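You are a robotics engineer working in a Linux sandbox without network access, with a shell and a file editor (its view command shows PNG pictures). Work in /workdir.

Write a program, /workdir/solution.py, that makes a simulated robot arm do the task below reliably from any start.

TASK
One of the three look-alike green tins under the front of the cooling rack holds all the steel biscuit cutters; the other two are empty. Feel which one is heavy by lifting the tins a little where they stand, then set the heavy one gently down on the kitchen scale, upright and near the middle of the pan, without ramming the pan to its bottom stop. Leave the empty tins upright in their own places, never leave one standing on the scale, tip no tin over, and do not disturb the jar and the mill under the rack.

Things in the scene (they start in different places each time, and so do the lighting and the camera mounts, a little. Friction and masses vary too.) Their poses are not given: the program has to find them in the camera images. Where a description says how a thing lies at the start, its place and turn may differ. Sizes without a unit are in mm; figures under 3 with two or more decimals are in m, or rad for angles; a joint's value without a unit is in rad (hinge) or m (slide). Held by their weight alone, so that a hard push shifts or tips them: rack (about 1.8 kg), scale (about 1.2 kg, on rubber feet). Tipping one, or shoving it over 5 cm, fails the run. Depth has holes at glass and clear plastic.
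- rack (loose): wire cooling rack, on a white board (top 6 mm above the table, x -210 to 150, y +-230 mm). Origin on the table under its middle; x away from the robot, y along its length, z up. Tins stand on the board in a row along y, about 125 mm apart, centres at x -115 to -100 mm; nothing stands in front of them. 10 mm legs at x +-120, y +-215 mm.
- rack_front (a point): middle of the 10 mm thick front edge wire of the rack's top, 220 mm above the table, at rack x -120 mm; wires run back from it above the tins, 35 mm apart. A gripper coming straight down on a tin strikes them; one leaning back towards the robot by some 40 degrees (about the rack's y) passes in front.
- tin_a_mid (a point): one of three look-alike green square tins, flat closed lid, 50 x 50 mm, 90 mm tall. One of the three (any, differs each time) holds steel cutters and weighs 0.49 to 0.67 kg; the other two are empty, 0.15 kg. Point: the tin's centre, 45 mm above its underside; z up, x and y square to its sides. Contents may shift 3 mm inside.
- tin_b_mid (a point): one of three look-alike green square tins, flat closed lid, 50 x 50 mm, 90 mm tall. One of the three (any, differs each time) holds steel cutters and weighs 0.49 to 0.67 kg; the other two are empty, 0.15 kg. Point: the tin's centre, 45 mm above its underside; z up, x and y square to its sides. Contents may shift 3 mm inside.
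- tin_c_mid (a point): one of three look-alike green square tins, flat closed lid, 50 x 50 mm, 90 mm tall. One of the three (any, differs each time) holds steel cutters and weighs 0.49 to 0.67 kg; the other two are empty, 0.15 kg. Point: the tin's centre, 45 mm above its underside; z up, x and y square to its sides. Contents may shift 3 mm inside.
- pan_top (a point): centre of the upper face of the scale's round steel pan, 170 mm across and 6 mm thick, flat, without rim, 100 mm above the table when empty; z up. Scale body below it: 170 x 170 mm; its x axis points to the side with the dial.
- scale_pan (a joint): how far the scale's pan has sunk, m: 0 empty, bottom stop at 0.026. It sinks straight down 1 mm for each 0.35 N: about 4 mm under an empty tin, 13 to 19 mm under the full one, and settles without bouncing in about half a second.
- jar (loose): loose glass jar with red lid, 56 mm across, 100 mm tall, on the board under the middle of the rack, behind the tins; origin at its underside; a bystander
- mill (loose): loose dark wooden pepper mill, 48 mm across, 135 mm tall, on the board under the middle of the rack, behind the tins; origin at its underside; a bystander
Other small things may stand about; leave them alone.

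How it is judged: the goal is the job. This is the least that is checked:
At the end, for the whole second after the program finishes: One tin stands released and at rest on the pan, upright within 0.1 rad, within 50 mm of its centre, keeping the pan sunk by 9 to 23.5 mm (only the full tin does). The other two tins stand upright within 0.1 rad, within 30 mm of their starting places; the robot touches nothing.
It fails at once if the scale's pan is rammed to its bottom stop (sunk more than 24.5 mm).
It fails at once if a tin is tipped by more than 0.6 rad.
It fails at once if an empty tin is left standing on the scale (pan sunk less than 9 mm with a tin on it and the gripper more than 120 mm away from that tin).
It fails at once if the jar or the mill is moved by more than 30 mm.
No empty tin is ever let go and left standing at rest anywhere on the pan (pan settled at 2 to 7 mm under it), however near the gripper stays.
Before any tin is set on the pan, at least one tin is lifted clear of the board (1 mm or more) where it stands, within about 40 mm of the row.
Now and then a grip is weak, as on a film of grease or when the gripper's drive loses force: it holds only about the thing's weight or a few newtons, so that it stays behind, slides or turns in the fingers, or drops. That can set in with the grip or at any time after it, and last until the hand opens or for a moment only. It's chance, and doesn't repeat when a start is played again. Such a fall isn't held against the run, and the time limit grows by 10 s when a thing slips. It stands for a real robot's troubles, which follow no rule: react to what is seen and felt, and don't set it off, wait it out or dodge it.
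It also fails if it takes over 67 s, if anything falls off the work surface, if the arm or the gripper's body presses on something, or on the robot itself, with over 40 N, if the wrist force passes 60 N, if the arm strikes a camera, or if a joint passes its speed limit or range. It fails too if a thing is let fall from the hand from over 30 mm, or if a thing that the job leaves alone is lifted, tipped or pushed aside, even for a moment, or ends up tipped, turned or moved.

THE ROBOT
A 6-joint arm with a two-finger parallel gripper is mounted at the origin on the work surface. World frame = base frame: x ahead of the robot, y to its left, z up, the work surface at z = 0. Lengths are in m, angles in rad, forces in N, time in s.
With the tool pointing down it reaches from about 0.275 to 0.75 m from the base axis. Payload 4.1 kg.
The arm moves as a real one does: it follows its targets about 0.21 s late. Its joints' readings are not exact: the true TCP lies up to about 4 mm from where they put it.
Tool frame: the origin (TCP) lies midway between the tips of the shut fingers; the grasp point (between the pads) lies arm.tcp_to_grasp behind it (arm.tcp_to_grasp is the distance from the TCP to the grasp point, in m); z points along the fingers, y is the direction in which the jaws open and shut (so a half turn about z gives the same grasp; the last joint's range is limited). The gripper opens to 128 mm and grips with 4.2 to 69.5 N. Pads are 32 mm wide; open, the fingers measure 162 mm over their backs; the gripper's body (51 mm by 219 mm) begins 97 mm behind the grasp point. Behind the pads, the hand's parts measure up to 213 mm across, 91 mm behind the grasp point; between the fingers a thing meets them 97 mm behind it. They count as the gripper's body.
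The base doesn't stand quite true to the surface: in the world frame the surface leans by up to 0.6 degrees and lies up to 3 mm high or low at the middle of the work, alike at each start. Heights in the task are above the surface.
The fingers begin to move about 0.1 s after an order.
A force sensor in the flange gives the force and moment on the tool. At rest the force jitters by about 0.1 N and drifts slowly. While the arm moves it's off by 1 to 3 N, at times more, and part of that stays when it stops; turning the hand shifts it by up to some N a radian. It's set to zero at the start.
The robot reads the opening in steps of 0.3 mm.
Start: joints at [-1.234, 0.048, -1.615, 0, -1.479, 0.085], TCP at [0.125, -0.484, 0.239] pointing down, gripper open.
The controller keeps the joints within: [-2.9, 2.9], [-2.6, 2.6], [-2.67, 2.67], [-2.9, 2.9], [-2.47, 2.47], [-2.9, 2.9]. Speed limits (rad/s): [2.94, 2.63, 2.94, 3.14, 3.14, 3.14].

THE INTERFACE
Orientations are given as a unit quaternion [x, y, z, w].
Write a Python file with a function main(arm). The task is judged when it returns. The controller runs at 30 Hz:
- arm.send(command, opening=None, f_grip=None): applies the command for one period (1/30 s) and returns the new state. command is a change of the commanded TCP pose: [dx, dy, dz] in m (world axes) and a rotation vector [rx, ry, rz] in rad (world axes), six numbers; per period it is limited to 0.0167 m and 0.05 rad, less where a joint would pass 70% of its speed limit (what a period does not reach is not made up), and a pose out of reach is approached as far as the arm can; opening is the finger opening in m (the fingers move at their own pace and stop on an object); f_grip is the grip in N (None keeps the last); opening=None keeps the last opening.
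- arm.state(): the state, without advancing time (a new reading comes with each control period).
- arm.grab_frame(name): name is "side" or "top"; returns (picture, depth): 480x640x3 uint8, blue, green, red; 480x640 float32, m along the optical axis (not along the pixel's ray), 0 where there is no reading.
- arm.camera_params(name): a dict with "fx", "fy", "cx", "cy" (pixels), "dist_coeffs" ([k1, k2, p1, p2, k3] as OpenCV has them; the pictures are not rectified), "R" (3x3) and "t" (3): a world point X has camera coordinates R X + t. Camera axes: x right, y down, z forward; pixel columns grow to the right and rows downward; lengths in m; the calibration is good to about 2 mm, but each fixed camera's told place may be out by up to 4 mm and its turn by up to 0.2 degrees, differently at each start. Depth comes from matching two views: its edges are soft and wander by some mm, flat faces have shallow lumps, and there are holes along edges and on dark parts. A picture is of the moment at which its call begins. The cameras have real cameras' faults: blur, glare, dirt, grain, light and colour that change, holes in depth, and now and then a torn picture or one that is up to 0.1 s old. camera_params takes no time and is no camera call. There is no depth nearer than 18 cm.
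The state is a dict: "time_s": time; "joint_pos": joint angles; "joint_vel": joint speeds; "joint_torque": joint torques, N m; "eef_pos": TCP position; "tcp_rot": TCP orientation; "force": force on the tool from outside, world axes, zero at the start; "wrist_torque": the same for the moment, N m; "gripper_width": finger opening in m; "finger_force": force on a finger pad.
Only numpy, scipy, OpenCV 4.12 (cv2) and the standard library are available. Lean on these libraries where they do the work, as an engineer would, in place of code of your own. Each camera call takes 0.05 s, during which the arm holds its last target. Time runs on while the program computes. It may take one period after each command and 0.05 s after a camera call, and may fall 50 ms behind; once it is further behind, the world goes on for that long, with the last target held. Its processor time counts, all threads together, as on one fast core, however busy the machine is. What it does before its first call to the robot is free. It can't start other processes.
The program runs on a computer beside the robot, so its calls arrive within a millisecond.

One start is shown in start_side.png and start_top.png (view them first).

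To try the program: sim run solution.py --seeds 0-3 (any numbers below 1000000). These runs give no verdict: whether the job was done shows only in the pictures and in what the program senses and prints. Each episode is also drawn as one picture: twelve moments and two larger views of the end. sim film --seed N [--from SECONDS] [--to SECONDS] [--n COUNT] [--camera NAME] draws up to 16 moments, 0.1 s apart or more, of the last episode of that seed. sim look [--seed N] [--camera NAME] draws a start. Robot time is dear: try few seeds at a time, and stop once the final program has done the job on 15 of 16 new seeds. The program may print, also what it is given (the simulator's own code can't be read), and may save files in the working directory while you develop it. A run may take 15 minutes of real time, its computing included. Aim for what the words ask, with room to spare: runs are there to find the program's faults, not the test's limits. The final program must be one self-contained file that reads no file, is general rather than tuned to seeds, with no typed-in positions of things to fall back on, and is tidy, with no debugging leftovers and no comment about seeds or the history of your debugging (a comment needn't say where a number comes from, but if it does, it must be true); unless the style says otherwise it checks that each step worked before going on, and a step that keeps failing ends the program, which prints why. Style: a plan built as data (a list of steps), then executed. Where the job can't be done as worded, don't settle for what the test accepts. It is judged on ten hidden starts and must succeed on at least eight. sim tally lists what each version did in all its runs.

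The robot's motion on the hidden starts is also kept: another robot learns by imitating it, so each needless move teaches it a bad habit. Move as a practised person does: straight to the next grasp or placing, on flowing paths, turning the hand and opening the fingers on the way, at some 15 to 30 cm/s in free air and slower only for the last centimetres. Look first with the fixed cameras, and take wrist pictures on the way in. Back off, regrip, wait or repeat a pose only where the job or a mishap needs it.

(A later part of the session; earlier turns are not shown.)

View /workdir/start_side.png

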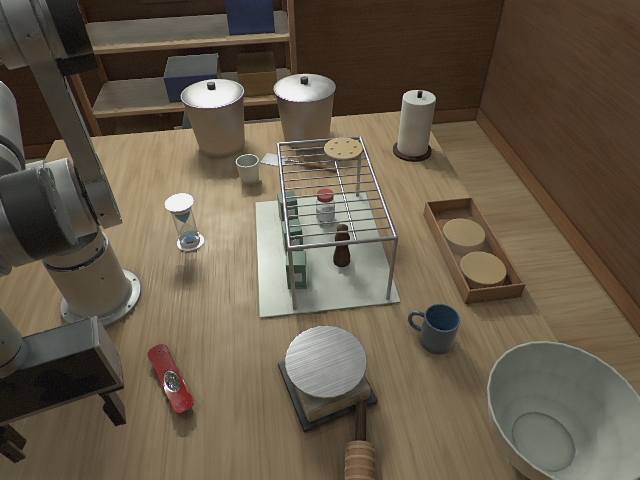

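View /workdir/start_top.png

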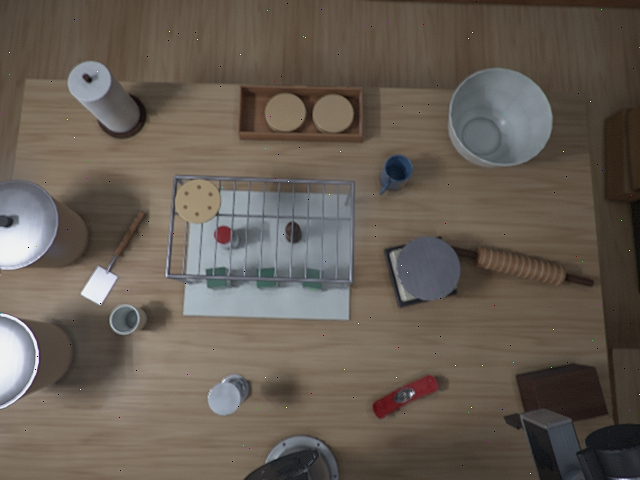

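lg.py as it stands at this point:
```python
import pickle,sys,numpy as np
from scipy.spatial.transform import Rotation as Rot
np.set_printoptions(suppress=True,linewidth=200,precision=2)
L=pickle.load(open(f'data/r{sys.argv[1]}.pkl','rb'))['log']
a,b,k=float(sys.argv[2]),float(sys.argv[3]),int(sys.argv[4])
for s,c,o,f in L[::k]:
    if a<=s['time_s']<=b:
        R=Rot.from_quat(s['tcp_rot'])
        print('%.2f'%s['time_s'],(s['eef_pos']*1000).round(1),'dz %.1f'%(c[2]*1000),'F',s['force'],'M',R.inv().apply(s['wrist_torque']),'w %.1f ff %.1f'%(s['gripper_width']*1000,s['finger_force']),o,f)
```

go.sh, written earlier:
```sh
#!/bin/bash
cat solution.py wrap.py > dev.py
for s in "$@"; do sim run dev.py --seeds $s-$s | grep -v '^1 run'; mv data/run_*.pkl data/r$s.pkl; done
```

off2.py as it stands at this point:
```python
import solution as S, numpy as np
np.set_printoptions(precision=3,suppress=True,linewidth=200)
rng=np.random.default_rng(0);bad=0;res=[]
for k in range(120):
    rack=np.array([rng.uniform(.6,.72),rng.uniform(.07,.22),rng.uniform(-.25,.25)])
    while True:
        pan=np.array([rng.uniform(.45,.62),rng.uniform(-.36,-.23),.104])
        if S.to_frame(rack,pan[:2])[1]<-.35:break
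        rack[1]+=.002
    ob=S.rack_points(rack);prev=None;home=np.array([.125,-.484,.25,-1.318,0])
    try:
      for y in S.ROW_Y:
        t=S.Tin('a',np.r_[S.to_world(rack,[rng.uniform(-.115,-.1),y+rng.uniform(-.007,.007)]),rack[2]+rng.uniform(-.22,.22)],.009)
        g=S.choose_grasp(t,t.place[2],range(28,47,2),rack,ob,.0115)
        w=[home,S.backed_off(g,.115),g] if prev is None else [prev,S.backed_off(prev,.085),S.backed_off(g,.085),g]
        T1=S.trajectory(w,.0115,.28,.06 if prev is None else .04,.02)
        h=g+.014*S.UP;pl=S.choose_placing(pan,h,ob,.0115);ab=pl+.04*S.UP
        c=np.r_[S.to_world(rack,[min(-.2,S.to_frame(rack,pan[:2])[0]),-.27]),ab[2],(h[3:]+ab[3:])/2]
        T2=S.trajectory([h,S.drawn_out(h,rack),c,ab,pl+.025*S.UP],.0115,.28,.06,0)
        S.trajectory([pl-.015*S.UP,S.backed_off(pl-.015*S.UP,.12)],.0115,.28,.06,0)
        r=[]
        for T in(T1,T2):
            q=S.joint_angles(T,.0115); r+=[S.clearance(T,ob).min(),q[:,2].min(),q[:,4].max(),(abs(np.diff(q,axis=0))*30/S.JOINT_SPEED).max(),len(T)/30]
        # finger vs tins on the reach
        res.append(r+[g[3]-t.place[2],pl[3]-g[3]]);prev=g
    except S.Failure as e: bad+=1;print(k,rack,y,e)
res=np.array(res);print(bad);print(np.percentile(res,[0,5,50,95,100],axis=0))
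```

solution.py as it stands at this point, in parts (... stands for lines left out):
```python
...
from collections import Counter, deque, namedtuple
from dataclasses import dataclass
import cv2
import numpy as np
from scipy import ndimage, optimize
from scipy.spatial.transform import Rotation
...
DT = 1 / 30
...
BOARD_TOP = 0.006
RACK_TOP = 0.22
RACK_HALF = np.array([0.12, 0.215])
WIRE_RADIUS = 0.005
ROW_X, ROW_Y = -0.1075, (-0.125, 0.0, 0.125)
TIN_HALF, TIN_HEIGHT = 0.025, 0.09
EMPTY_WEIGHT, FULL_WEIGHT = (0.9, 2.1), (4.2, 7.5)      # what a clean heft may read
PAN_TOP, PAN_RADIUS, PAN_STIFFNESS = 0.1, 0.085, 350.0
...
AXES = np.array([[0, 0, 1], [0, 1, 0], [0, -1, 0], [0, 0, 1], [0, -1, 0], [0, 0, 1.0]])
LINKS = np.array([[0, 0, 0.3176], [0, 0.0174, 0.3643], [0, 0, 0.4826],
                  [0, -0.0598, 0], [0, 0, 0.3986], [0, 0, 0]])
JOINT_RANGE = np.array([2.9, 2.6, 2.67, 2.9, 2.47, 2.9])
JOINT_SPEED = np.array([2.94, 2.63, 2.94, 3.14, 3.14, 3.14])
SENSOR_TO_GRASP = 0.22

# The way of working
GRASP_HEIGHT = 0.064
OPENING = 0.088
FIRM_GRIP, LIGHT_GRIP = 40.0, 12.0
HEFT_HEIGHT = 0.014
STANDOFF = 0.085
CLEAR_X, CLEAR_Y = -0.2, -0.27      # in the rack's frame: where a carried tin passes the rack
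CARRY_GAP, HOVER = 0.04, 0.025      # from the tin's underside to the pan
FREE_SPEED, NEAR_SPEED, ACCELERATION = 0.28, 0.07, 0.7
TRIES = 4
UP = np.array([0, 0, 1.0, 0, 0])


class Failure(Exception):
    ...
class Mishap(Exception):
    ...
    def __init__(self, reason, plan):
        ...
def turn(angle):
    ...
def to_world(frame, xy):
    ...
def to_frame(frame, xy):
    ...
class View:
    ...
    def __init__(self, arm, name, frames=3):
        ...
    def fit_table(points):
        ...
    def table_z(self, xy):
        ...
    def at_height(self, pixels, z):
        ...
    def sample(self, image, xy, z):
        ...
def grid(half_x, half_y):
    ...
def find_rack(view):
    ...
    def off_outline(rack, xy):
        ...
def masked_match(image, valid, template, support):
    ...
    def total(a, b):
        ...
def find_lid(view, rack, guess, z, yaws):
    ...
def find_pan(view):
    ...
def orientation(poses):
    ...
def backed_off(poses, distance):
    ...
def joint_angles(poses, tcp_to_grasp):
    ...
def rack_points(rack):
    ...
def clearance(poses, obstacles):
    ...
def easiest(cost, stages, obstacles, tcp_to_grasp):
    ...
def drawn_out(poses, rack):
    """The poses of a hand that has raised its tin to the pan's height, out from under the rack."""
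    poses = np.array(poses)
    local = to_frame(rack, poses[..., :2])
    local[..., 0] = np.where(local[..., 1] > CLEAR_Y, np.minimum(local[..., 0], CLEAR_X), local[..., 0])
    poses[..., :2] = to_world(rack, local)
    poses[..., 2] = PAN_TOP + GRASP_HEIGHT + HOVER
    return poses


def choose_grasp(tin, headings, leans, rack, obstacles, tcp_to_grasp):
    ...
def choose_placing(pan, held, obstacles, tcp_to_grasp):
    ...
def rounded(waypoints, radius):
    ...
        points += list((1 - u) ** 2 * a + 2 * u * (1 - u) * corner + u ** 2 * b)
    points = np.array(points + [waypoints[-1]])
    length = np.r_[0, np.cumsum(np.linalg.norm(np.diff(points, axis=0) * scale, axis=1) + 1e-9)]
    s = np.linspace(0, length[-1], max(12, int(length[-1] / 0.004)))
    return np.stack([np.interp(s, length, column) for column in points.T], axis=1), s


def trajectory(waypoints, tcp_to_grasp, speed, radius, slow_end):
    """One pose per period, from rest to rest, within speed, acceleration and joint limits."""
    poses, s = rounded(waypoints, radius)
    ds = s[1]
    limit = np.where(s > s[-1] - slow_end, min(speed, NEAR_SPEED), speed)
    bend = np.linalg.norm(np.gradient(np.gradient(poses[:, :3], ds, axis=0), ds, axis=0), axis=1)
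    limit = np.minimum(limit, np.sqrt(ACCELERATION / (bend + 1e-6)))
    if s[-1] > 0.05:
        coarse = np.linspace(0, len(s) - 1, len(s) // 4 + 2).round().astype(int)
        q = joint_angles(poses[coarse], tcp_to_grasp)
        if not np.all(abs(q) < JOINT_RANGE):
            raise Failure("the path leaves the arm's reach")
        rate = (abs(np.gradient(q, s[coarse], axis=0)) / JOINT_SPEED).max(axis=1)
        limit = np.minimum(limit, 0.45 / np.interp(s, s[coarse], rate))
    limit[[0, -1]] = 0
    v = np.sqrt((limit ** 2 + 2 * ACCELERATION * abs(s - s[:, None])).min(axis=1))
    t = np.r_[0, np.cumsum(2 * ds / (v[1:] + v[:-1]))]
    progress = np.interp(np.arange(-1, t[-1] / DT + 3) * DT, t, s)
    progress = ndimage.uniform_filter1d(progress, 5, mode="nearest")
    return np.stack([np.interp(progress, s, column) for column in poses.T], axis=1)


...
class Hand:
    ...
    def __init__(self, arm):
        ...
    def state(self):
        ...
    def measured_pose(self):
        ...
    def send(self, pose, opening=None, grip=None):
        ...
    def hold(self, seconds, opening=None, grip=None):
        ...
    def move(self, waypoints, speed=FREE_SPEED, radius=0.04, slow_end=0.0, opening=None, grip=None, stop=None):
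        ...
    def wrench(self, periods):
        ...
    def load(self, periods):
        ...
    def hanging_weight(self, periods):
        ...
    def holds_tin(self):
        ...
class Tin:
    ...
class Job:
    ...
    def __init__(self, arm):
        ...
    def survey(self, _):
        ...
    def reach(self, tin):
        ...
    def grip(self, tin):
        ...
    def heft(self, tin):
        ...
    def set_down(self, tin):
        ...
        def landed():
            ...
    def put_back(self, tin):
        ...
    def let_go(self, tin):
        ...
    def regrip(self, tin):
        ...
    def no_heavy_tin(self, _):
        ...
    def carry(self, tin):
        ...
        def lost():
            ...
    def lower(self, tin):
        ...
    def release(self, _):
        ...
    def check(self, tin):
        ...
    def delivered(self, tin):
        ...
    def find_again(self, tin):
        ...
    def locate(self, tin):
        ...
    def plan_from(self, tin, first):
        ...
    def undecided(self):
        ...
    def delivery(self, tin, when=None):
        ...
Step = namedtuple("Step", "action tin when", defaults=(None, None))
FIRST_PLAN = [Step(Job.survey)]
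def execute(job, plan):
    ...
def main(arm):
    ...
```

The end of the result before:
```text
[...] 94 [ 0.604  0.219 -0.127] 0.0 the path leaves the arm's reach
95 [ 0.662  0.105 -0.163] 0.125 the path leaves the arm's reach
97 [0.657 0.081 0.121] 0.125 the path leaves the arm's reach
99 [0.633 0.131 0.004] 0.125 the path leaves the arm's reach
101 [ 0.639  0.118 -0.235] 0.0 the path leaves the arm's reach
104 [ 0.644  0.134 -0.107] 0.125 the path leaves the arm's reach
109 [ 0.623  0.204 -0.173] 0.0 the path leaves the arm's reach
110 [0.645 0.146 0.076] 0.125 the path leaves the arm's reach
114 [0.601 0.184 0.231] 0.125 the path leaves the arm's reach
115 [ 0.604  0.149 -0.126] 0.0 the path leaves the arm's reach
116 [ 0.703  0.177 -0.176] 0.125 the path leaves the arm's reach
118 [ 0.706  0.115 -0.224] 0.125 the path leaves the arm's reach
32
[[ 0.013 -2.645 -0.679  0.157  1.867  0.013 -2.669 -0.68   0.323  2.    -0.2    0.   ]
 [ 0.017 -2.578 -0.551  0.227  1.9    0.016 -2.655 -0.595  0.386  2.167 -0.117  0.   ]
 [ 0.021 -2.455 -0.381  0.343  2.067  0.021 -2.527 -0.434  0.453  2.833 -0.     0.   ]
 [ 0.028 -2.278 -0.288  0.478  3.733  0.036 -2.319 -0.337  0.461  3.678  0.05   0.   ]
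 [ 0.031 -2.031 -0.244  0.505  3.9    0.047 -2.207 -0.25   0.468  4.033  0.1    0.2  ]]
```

```bash
cd /workdir; python3 - <<'E'
s=open('solution.py').read()
a=s.index('def trajectory'); b=s.index('    limit[[0, -1]] = 0')
s=s[:a]+'''def within_reach(poses, s, tcp_to_grasp):
    """The path, arched upward if the elbow would fold too far, and the joints' speed per unit of path speed."""
    coarse = np.linspace(0, len(s) - 1, len(s) // 5 + 3).round().astype(int)
    arch = np.sin(np.pi * s / s[-1])[:, None] ** 2 * UP
    for room in (0.06, 0.015):
        for height in np.arange(0, min(0.11, s[-1] / 5), 0.02):
            path = poses + height * arch
            q = joint_angles(path[coarse], tcp_to_grasp)
            if np.all(abs(q) < JOINT_RANGE - room):
                rate = (abs(np.gradient(q, s[coarse], axis=0)) / JOINT_SPEED).max(axis=1)
                return path, np.interp(s, s[coarse], rate)
    raise Failure("the path leaves the arm's reach")


def trajectory(waypoints, tcp_to_grasp, speed, radius, slow_end):
    """One pose per period, from rest to rest, within speed, acceleration and joint limits."""
    poses, s = rounded(waypoints, radius)
    ds = s[1]
    limit = np.where(s > s[-1] - slow_end, min(speed, NEAR_SPEED), speed)
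    if s[-1] > 0.05:
        poses, joint_rate = within_reach(poses, s, tcp_to_grasp)
        bend = np.linalg.norm(np.gradient(np.gradient(poses[:, :3], ds, axis=0), ds, axis=0), axis=1)
        limit = np.min([limit, 0.45 / joint_rate, np.sqrt(ACCELERATION / (bend + 1e-6))], axis=0)
'''+s[b:]
s=s.replace("CLEAR_X, CLEAR_Y = -0.2, -0.27 ","CLEAR_X, CLEAR_Y = -0.195, -0.27")
s=s.replace('''    poses[..., 2] = PAN_TOP + GRASP_HEIGHT + HOVER
''','''    poses[..., 2] = PAN_TOP + GRASP_HEIGHT + CARRY_GAP
''')
open('solution.py','w').write(s)
E
sed -i 's/min(-.2,/min(S.CLEAR_X,/; s/res.append(r+\[/res.append(r+[T2[:,2].max(),/' off2.py; OMP_NUM_THREADS=1 python3 off2.py
```

```text
0
[[ 0.015 -2.608 -0.781  0.174  1.867  0.014 -2.649 -0.699  0.308  2.033  0.208 -0.25   0.   ]
 [ 0.017 -2.571 -0.572  0.228  1.9    0.016 -2.601 -0.636  0.375  2.167  0.208 -0.15   0.   ]
 [ 0.021 -2.471 -0.379  0.346  2.033  0.021 -2.511 -0.438  0.454  2.933  0.208 -0.     0.   ]
 [ 0.027 -2.271 -0.288  0.475  3.733  0.033 -2.296 -0.332  0.462  3.733  0.249  0.05   0.   ]
 [ 0.031 -2.02  -0.244  0.518  3.9    0.046 -2.185 -0.25   0.471  4.     0.307  0.1    0.2  ]]
```

```bash
cd /workdir; python3 - <<'E'
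s=open('wrap.py').read()
s=s.replace("    finally:\n","    finally:\n        r.grab_frame('side')\n")
open('wrap.py','w').write(s)
E
./go.sh 1 2 3 4 5 6
```

```text
seed 1: ran (12.21 s, 0.82 s of it while the program computed)
  peaks (forces smoothed over 0.04 s; joint_speed as a share of its limit): {'wrist_N': 7.42, 'joint_speed': 0.43}
  printed:
    right tin: 6.7 N
    done: the right tin stands 8 mm from the middle of the pan
seed 1 drawn, picture: /workdir/pics/film_29_1.png
seed 2: ran (12.38 s, 0.8 s of it while the program computed)
  peaks (forces smoothed over 0.04 s; joint_speed as a share of its limit): {'wrist_N': 7.0, 'joint_speed': 0.39}
  printed:
    right tin: 5.3 N
    done: the right tin stands 8 mm from the middle of the pan
seed 2 drawn, picture: /workdir/pics/film_30_2.png
seed 3: ran (24.45 s, 0.83 s of it while the program computed)
  peaks (forces smoothed over 0.04 s; joint_speed as a share of its limit): {'wrist_N': 16.27, 'joint_speed': 0.48}
  printed:
    right tin: 1.6 N
    middle tin: 1.6 N
    put_back: the tin had slid in the fingers 11.2083
    middle tin: 1.5 N
    left tin: 5.8 N
    done: the left tin stands 2 mm from the middle of the pan
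seed 3 drawn, picture: /workdir/pics/film_31_3.png
seed 4: ran (21.98 s, 0.77 s of it while the program computed)
  peaks (forces smoothed over 0.04 s; joint_speed as a share of its limit): {'wrist_N': 11.78, 'joint_speed': 0.45}
  printed:
    right tin: 1.6 N
    middle tin: 1.5 N
    left tin: 6.1 N
    done: the left tin stands 4 mm from the middle of the pan
seed 4 drawn, picture: /workdir/pics/film_32_4.png
seed 5: ran (16.97 s, 0.82 s of it while the program computed)
  peaks (forces smoothed over 0.04 s; joint_speed as a share of its limit): {'wrist_N': 14.03, 'joint_speed': 0.45}
  printed:
    right tin: 1.5 N
    middle tin: 5.0 N
    done: the middle tin stands 4 mm from the middle of the pan
seed 5 drawn, picture: /workdir/pics/film_33_5.png
seed 6: ran (16.87 s, 0.85 s of it while the program computed)
  peaks (forces smoothed over 0.04 s; joint_speed as a share of its limit): {'wrist_N': 12.06, 'joint_speed': 0.44}
  printed:
    right tin: 1.5 N
    middle tin: 5.5 N
    done: the middle tin stands 7 mm from the middle of the pan
seed 6 drawn, picture: /workdir/pics/film_34_6.png
```

```bash
cd /workdir; python3 lg.py 3 9.0 11.3 1; echo; python3 lg.py 1 8.0 10.5 2
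```

View /workdir/pics/film_31_3.png

```text
9.01 [552.8  96.1  77.2] dz -1.4 F [-0.62 -0.42 -1.35] M [ 0.02 -0.75  0.02] w 88.0 ff 0.0 0.088 None
9.04 [554.5  96.   74.7] dz -1.2 F [-1.16  1.05 -0.88] M [ 0.01 -0.75  0.01] w 88.0 ff 0.0 0.088 None
9.07 [556.1  96.   72.6] dz -0.8 F [-0.9   0.76 -0.93] M [ 0.01 -0.75  0.01] w 88.0 ff 0.0 0.088 None
9.11 [557.7  96.1  70.9] dz -0.6 F [-0.78  0.3  -1.15] M [ 0.   -0.74  0.  ] w 88.0 ff 0.0 0.088 None
9.14 [559.3  96.2  69.5] dz -0.4 F [-1.   -0.45 -0.91] M [ 0.01 -0.73  0.02] w 88.0 ff 0.0 0.088 None
9.18 [560.6  96.3  68.3] dz -0.2 F [-1.15 -0.18 -0.05] M [ 0.01 -0.73  0.03] w 88.0 ff 0.0 0.088 None
9.21 [561.8  96.5  67.3] dz 0.0 F [-1.57 -0.01 -0.15] M [ 0.01 -0.72  0.02] w 88.0 ff 0.0 None None
9.24 [562.8  96.6  66.5] dz 0.0 F [-1.65 -0.02 -0.59] M [ 0.01 -0.72  0.02] w 88.0 ff 0.0 None None
9.28 [563.6  96.7  65.8] dz 0.0 F [-1.85 -0.43 -0.9 ] M [ 0.01 -0.73  0.03] w 88.0 ff 0.0 None None
9.31 [564.1  96.8  65.3] dz 0.0 F [-1.94 -0.34 -0.33] M [ 0.01 -0.73  0.02] w 88.0 ff 0.0 None None
9.34 [564.6  96.9  64.9] dz 0.0 F [-1.99 -0.1  -0.56] M [ 0.01 -0.72  0.02] w 88.0 ff 0.0 0.0 40.0
9.38 [564.9  97.   64.7] dz 0.0 F [-1.83  0.17 -0.63] M [ 0.01 -0.74  0.01] w 88.0 ff 0.0 0.0 40.0
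9.41 [565.1  97.1  64.6] dz 0.0 F [-1.73  0.23 -0.74] M [ 0.   -0.73  0.02] w 88.0 ff 0.0 0.0 40.0
9.44 [565.3  97.2  64.5] dz 0.0 F [-1.73 -0.07 -0.64] M [ 0.01 -0.72  0.01] w 85.4 ff 0.0 0.0 40.0
9.47 [565.5  97.3  64.5] dz 0.0 F [-1.79 -0.32 -0.41] M [ 0.   -0.74  0.02] w 81.0 ff 0.0 0.0 40.0
9.51 [565.6  97.4  64.5] dz 0.0 F [-1.42  0.02 -0.41] M [ 0.01 -0.72  0.01] w 74.9 ff 0.0 None None
9.54 [565.7  97.4  64.6] dz 0.0 F [-1.75 -0.09 -0.63] M [ 0.   -0.73  0.01] w 68.5 ff 0.0 None None
9.57 [565.9  97.6  64.6] dz 0.0 F [-0.99  0.14  0.39] M [ 0.04 -0.64  0.02] w 61.8 ff 0.0 None None
9.61 [566.   97.6  64.6] dz 0.0 F [-1.56 -0.06 -0.02] M [ 0.05 -0.65  0.01] w 54.7 ff 0.1 None None
9.64 [566.   97.6  64.5] dz 0.0 F [-2.29 -0.62  2.78] M [-0.24 -0.52 -0.02] w 49.9 ff 39.7 None None
9.68 [566.1  97.6  64.5] dz 0.0 F [-3.18 -0.27  5.07] M [-0.08 -0.39 -0.03] w 49.9 ff 39.7 None None
9.71 [566.2  97.6  64.5] dz 0.1 F [-3.47 -0.29  5.54] M [-0.14 -0.34 -0.05] w 49.9 ff 39.7 None None
9.74 [566.3  97.6  64.5] dz 0.3 F [-3.45 -0.3   6.2 ] M [-0.17 -0.28 -0.04] w 49.9 ff 39.7 None None
9.78 [566.4  97.6  64.5] dz 0.7 F [-3.52 -0.22  6.51] M [-0.16 -0.28 -0.05] w 49.9 ff 39.7 None None
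9.81 [566.4  97.6  64.5] dz 1.1 F [-3.23 -0.48  4.75] M [-0.17 -0.39 -0.04] w 49.9 ff 39.7 None None
9.84 [566.5  97.6  64.5] dz 1.5 F [-2.66 -0.39  2.82] M [-0.19 -0.56 -0.03] w 49.9 ff 39.7 None None
9.88 [566.4  97.6  64.5] dz 1.7 F [-1.14 -0.15  2.57] M [-0.02 -0.22  0.  ] w 49.9 ff 39.7 None None
9.91 [566.3  97.6  64.5] dz 2.0 F [-0.25  0.65  2.87] M [ 0.17 -0.14  0.03] w 49.9 ff 39.7 None None
9.94 [565.9  97.3  64.5] dz 1.9 F [-0.82  0.5   0.4 ] M [ 0.2  -0.52  0.06] w 49.9 ff 39.7 None None
9.97 [565.3  96.7  64.6] dz 1.6 F [-1.38  0.05 -2.87] M [ 0.02 -0.94  0.02] w 49.9 ff 39.7 None None
10.01 [564.8  96.1  65.1] dz 1.3 F [-1.51 -0.42 -2.82] M [-0.02 -0.97  0.02] w 49.9 ff 39.7 None None
10.04 [564.5  95.8  66. ] dz 0.9 F [-1.59  0.46 -3.12] M [-0.03 -0.98  0.02] w 49.9 ff 39.7 None None
10.07 [564.5  95.8  67.4] dz 0.5 F [-0.96  0.7  -3.04] M [-0.01 -0.97  0.02] w 49.9 ff 39.7 None None
10.11 [564.7  96.   69.2] dz 0.2 F [-1.58  0.47 -3.11] M [-0.   -0.95  0.02] w 49.9 ff 39.7 None None
10.14 [565.1  96.3  71.2] dz 0.1 F [-2.17  0.26 -2.4 ] M [ 0.   -0.93  0.02] w 49.9 ff 39.7 None None
10.18 [565.7  96.7  73.2] dz -0.0 F [-1.82 -0.   -2.07] M [ 0.   -0.91  0.02] w 49.9 ff 39.7 None None
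10.21 [566.2  97.   75.1] dz -0.0 F [-1.18 -0.02 -1.9 ] M [ 0.02 -0.89  0.01] w 49.9 ff 39.7 None None
10.24 [566.6  97.4  76.6] dz -0.0 F [-0.55 -0.75 -1.96] M [ 0.02 -0.87  0.02] w 49.9 ff 39.7 None None
10.28 [566.9  97.6  77.6] dz -0.0 F [-0.73 -0.46 -1.99] M [ 0.01 -0.86  0.02] w 49.9 ff 39.7 None None
10.31 [566.9  97.6  78.1] dz -0.0 F [-1.55 -0.56 -1.98] M [ 0.02 -0.87  0.02] w 49.9 ff 39.7 None None
10.34 [566.8  97.6  78.3] dz -0.0 F [-1.45 -0.24 -2.45] M [ 0.01 -0.88  0.02] w 49.9 ff 39.7 None None
10.38 [566.5  97.5  78. ] dz -0.0 F [-1.55 -0.02 -2.58] M [ 0.01 -0.93  0.02] w 49.9 ff 39.7 None None
10.41 [566.3  97.4  77.8] dz -0.0 F [-1.29 -0.24 -2.74] M [-0.   -0.92  0.02] w 49.9 ff 39.7 None None
10.44 [566.1  97.3  77.6] dz -0.0 F [-1.93 -0.3  -2.96] M [ 0.01 -0.94  0.01] w 49.9 ff 39.7 None None
10.47 [565.9  97.2  77.4] dz -0.0 F [-1.81 -0.18 -2.68] M [ 0.   -0.92  0.02] w 49.9 ff 39.7 None None
10.51 [565.8  97.2  77.3] dz -0.0 F [-1.49 -0.05 -2.18] M [ 0.01 -0.92  0.02] w 49.9 ff 39.7 None None
10.54 [565.7  97.1  77.1] dz -0.0 F [-1.34  0.21 -1.86] M [ 0.01 -0.92  0.02] w 49.9 ff 39.7 None None
10.57 [565.6  97.1  77. ] dz -0.1 F [-1.43  0.08 -2.53] M [-0.01 -0.91  0.02] w 50.2 ff 11.9 None 12.0
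10.61 [565.6  97.1  76.9] dz -0.3 F [-1.17 -0.07 -2.37] M [ 0.   -0.93  0.02] w 50.2 ff 11.9 None 12.0
10.64 [565.6  97.1  76.9] dz -0.6 F [-1.69 -0.09 -2.4 ] M [-0.   -0.92  0.01] w 50.2 ff 11.9 None 12.0
10.68 [565.6  97.1  76.9] dz -0.8 F [-1.39  0.05 -2.27] M [ 0.01 -0.92  0.03] w 50.2 ff 11.9 None 12.0
10.71 [565.5  97.1  76.8] dz -1.1 F [-1.3   0.05 -1.9 ] M [ 0.02 -0.91  0.01] w 50.2 ff 11.9 None 12.0
10.74 [565.5  97.   76.7] dz -1.2 F [-1.13  0.15 -2.34] M [ 0.   -0.92  0.02] w 50.2 ff 11.9 None 12.0
10.78 [565.6  97.1  76.6] dz -1.3 F [-1.41  0.5  -2.23] M [ 0.12 -0.85  0.04] w 49.9 ff 12.0 None 12.0
10.81 [565.8  97.3  76.4] dz -1.3 F [-1.55  0.21 -1.69] M [-0.01 -0.85  0.02] w 49.9 ff 12.0 None 12.0
10.84 [566.   97.6  76. ] dz -1.3 F [-1.19  0.28 -2.01] M [ 0.01 -0.86  0.02] w 49.9 ff 12.0 None 12.0
10.88 [566.2  97.9  75.4] dz -1.3 F [-1.23  0.09  0.83] M [-0.06 -0.57 -0.03] w 49.9 ff 12.0 None 12.0
10.91 [566.3  98.   74.6] dz -0.0 F [-1.55 -0.61  1.27] M [-0.19 -0.62 -0.04] w 49.9 ff 12.0 None None
10.94 [566.2  98.   73.4] dz -0.0 F [-1.41 -0.52  1.12] M [-0.14 -0.6  -0.02] w 49.9 ff 12.0 None None
10.97 [566.1  98.   72.1] dz -0.0 F [-0.95  0.41  0.89] M [ 0.1 -0.6  0. ] w 49.9 ff 12.0 None None
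11.01 [565.8  97.9  70.7] dz -0.0 F [-0.66  1.18  0.7 ] M [ 0.16 -0.58  0.01] w 49.9 ff 12.0 0.088 None
11.04 [565.4  97.6  69.3] dz -0.0 F [-1.49  0.8   0.87] M [ 0.17 -0.59  0.02] w 49.9 ff 12.0 0.088 None
11.07 [565.   97.4  68.2] dz -0.0 F [-1.39  1.01 -0.1 ] M [ 0.15 -0.6   0.  ] w 49.9 ff 12.0 0.088 None
11.11 [564.7  97.1  67.3] dz -0.0 F [-1.42 -0.05 -0.8 ] M [ 0.   -0.76  0.02] w 52.5 ff 0.0 0.088 None
11.14 [564.5  96.9  66.7] dz -0.0 F [-1.01 -0.14 -1.25] M [-0.01 -0.76  0.01] w 57.3 ff 0.0 0.088 None
11.18 [564.5  96.8  66.5] dz -0.0 F [-1.35 -0.03 -0.89] M [-0.   -0.74  0.03] w 63.0 ff 0.0 0.088 None
11.21 [564.7  96.8  66.6] dz -0.0 F [-0.98  0.16 -0.38] M [-0.   -0.73  0.02] w 69.4 ff 0.0 0.088 None
11.24 [564.9  96.9  66.7] dz -0.1 F [-1.32  0.14 -0.28] M [ 0.01 -0.72  0.01] w 76.5 ff 0.0 None None
11.28 [565.   96.9  66.9] dz -0.3 F [-1.33  0.07 -0.57] M [ 0.02 -0.72  0.01] w 82.2 ff 0.0 None None

8.00 [ 527.3 -237.3  191.5] dz -0.5 F [-0.61  3.67 -3.7 ] M [-0.19 -1.39 -0.07] w 50.2 ff 40.0 None None
8.07 [ 527.6 -239.   188.3] dz -0.6 F [-1.41  5.03 -5.23] M [-0.09 -1.53 -0.08] w 50.2 ff 40.0 None None
8.13 [ 527.7 -239.4  186.3] dz -1.2 F [-0.76  4.66 -4.92] M [-0.01 -1.54 -0.07] w 50.2 ff 40.0 None None
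8.20 [ 528.2 -239.7  185.4] dz -1.4 F [-0.68  5.23 -4.83] M [ 0.02 -1.5  -0.07] w 50.2 ff 39.8 None None
8.27 [ 529.  -240.3  184.9] dz -1.5 F [-1.16  4.57 -4.37] M [ 0.01 -1.45 -0.07] w 50.2 ff 40.0 None None
8.33 [ 529.5 -240.9  183.5] dz -1.5 F [-0.93  4.21 -3.73] M [-0.01 -1.42 -0.06] w 50.2 ff 40.0 None None
8.40 [ 529.7 -241.3  180.8] dz -1.2 F [-0.22  4.29 -3.55] M [-0.01 -1.44 -0.07] w 50.2 ff 40.0 None None
8.47 [ 529.4 -241.5  177.2] dz -1.1 F [-0.51  4.25 -4.71] M [-0.01 -1.47 -0.07] w 50.2 ff 40.0 None None
8.53 [ 528.9 -241.5  173.4] dz -1.3 F [-1.24  4.43 -4.56] M [-0.   -1.51 -0.06] w 50.2 ff 40.0 None None
8.60 [ 528.6 -241.5  170.2] dz -1.4 F [-1.32  5.22 -5.1 ] M [ 0.   -1.54 -0.07] w 50.2 ff 40.0 None None
8.67 [ 528.6 -241.7  167.7] dz -1.5 F [-1.36  4.69 -4.66] M [-0.01 -1.5  -0.06] w 50.2 ff 40.0 None None
8.73 [ 528.8 -241.9  165.4] dz -1.5 F [-0.36  4.17 -4.74] M [-0.01 -1.48 -0.06] w 50.2 ff 40.0 None None
8.80 [ 529.  -242.1  163. ] dz -1.5 F [-0.79  4.22 -4.48] M [-0.01 -1.47 -0.06] w 50.2 ff 40.0 None None
8.87 [ 529.1 -242.2  160.4] dz -1.5 F [-1.64  4.29 -1.88] M [ 0.02 -1.28 -0.08] w 50.2 ff 40.0 None None
8.93 [ 529.2 -242.3  157.6] dz -0.9 F [-2.    4.79 -1.83] M [ 0.01 -1.21 -0.08] w 50.2 ff 40.0 None None
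9.00 [ 529.2 -242.3  154.7] dz -0.4 F [-1.48  4.45 -0.52] M [ 0.   -1.12 -0.1 ] w 50.2 ff 40.0 None None
9.07 [ 529.2 -242.3  152. ] dz -0.2 F [-0.68  4.7   0.08] M [-0.02 -0.88 -0.13] w 50.2 ff 40.0 None None
9.13 [ 529.1 -242.3  149.9] dz -0.1 F [-0.22  4.31  0.53] M [-0.07 -0.69 -0.13] w 50.2 ff 40.0 None None
9.20 [ 529.1 -242.3  148.7] dz 0.0 F [0.28 4.33 0.85] M [-0.07 -0.68 -0.15] w 50.2 ff 39.8 None None
9.27 [ 529.1 -242.3  148.1] dz 0.0 F [0.1  4.4  0.65] M [-0.12 -0.73 -0.14] w 50.2 ff 39.8 0.088 None
9.33 [ 529.1 -242.3  147.8] dz 0.0 F [-0.38  4.27  0.84] M [-0.12 -0.78 -0.14] w 50.2 ff 39.8 0.088 None
9.40 [ 529.2 -242.3  147.8] dz 0.0 F [-0.75  4.39  1.55] M [ 0.01 -0.68 -0.07] w 57.3 ff 0.0 0.088 None
9.47 [ 529.2 -242.3  147.8] dz 0.0 F [-0.6   4.49  2.  ] M [ 0.01 -0.67 -0.07] w 69.8 ff 0.0 0.088 None
9.53 [ 529.2 -242.3  147.7] dz 0.2 F [-0.97  4.32  1.82] M [ 0.   -0.67 -0.06] w 82.2 ff 0.0 None None
9.60 [ 529.1 -242.3  147.6] dz 0.6 F [-0.62  4.52  2.09] M [ 0.01 -0.68 -0.07] w 86.7 ff 0.0 None None
9.67 [ 529.  -242.3  147.5] dz 1.6 F [-0.57  4.52  1.85] M [ 0.   -0.67 -0.07] w 87.7 ff 0.0 None None
9.73 [ 528.5 -242.1  147.4] dz 2.7 F [-0.26  4.26  1.92] M [-0.01 -0.66 -0.07] w 88.0 ff 0.0 None None
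9.80 [ 527.  -241.4  148. ] dz 4.2 F [-0.49  3.9   2.05] M [ 0.02 -0.68 -0.04] w 88.0 ff 0.0 None None
9.87 [ 524.3 -240.9  150.5] dz 5.5 F [0.38 4.02 0.75] M [ 0.   -0.69 -0.07] w 88.0 ff 0.0 None None
9.93 [ 520.4 -240.4  155.5] dz 6.7 F [0.41 4.6  0.04] M [ 0.01 -0.7  -0.05] w 88.0 ff 0.0 None None
10.00 [ 515.2 -239.7  163.4] dz 7.2 F [0.71 4.83 0.12] M [ 0.01 -0.7  -0.07] w 88.0 ff 0.0 None None
10.07 [ 508.7 -239.   173.9] dz 6.6 F [0.91 4.48 0.42] M [ 0.02 -0.69 -0.06] w 88.0 ff 0.0 None None
10.13 [ 501.1 -238.3  186.6] dz 5.4 F [0.42 4.08 1.24] M [ 0.01 -0.7  -0.07] w 88.0 ff 0.0 None None
10.20 [ 493.2 -237.7  200.5] dz 4.1 F [-0.41  4.72  3.02] M [ 0.01 -0.69 -0.06] w 88.0 ff 0.0 None None
10.27 [ 485.5 -237.2  213.9] dz 2.7 F [0.31 3.48 3.06] M [ 0.01 -0.7  -0.07] w 88.0 ff 0.0 None None
10.33 [ 478.7 -236.8  225.8] dz 1.5 F [-0.06  3.55  1.73] M [ 0.02 -0.69 -0.06] w 88.0 ff 0.0 None None
10.40 [ 473.3 -236.5  235.3] dz 0.6 F [-0.54  4.48  1.74] M [ 0.01 -0.68 -0.05] w 88.0 ff 0.0 None None
10.47 [ 469.3 -236.2  241.8] dz 0.2 F [-0.78  4.19  2.22] M [ 0.02 -0.68 -0.07] w 88.0 ff 0.0 None None
```

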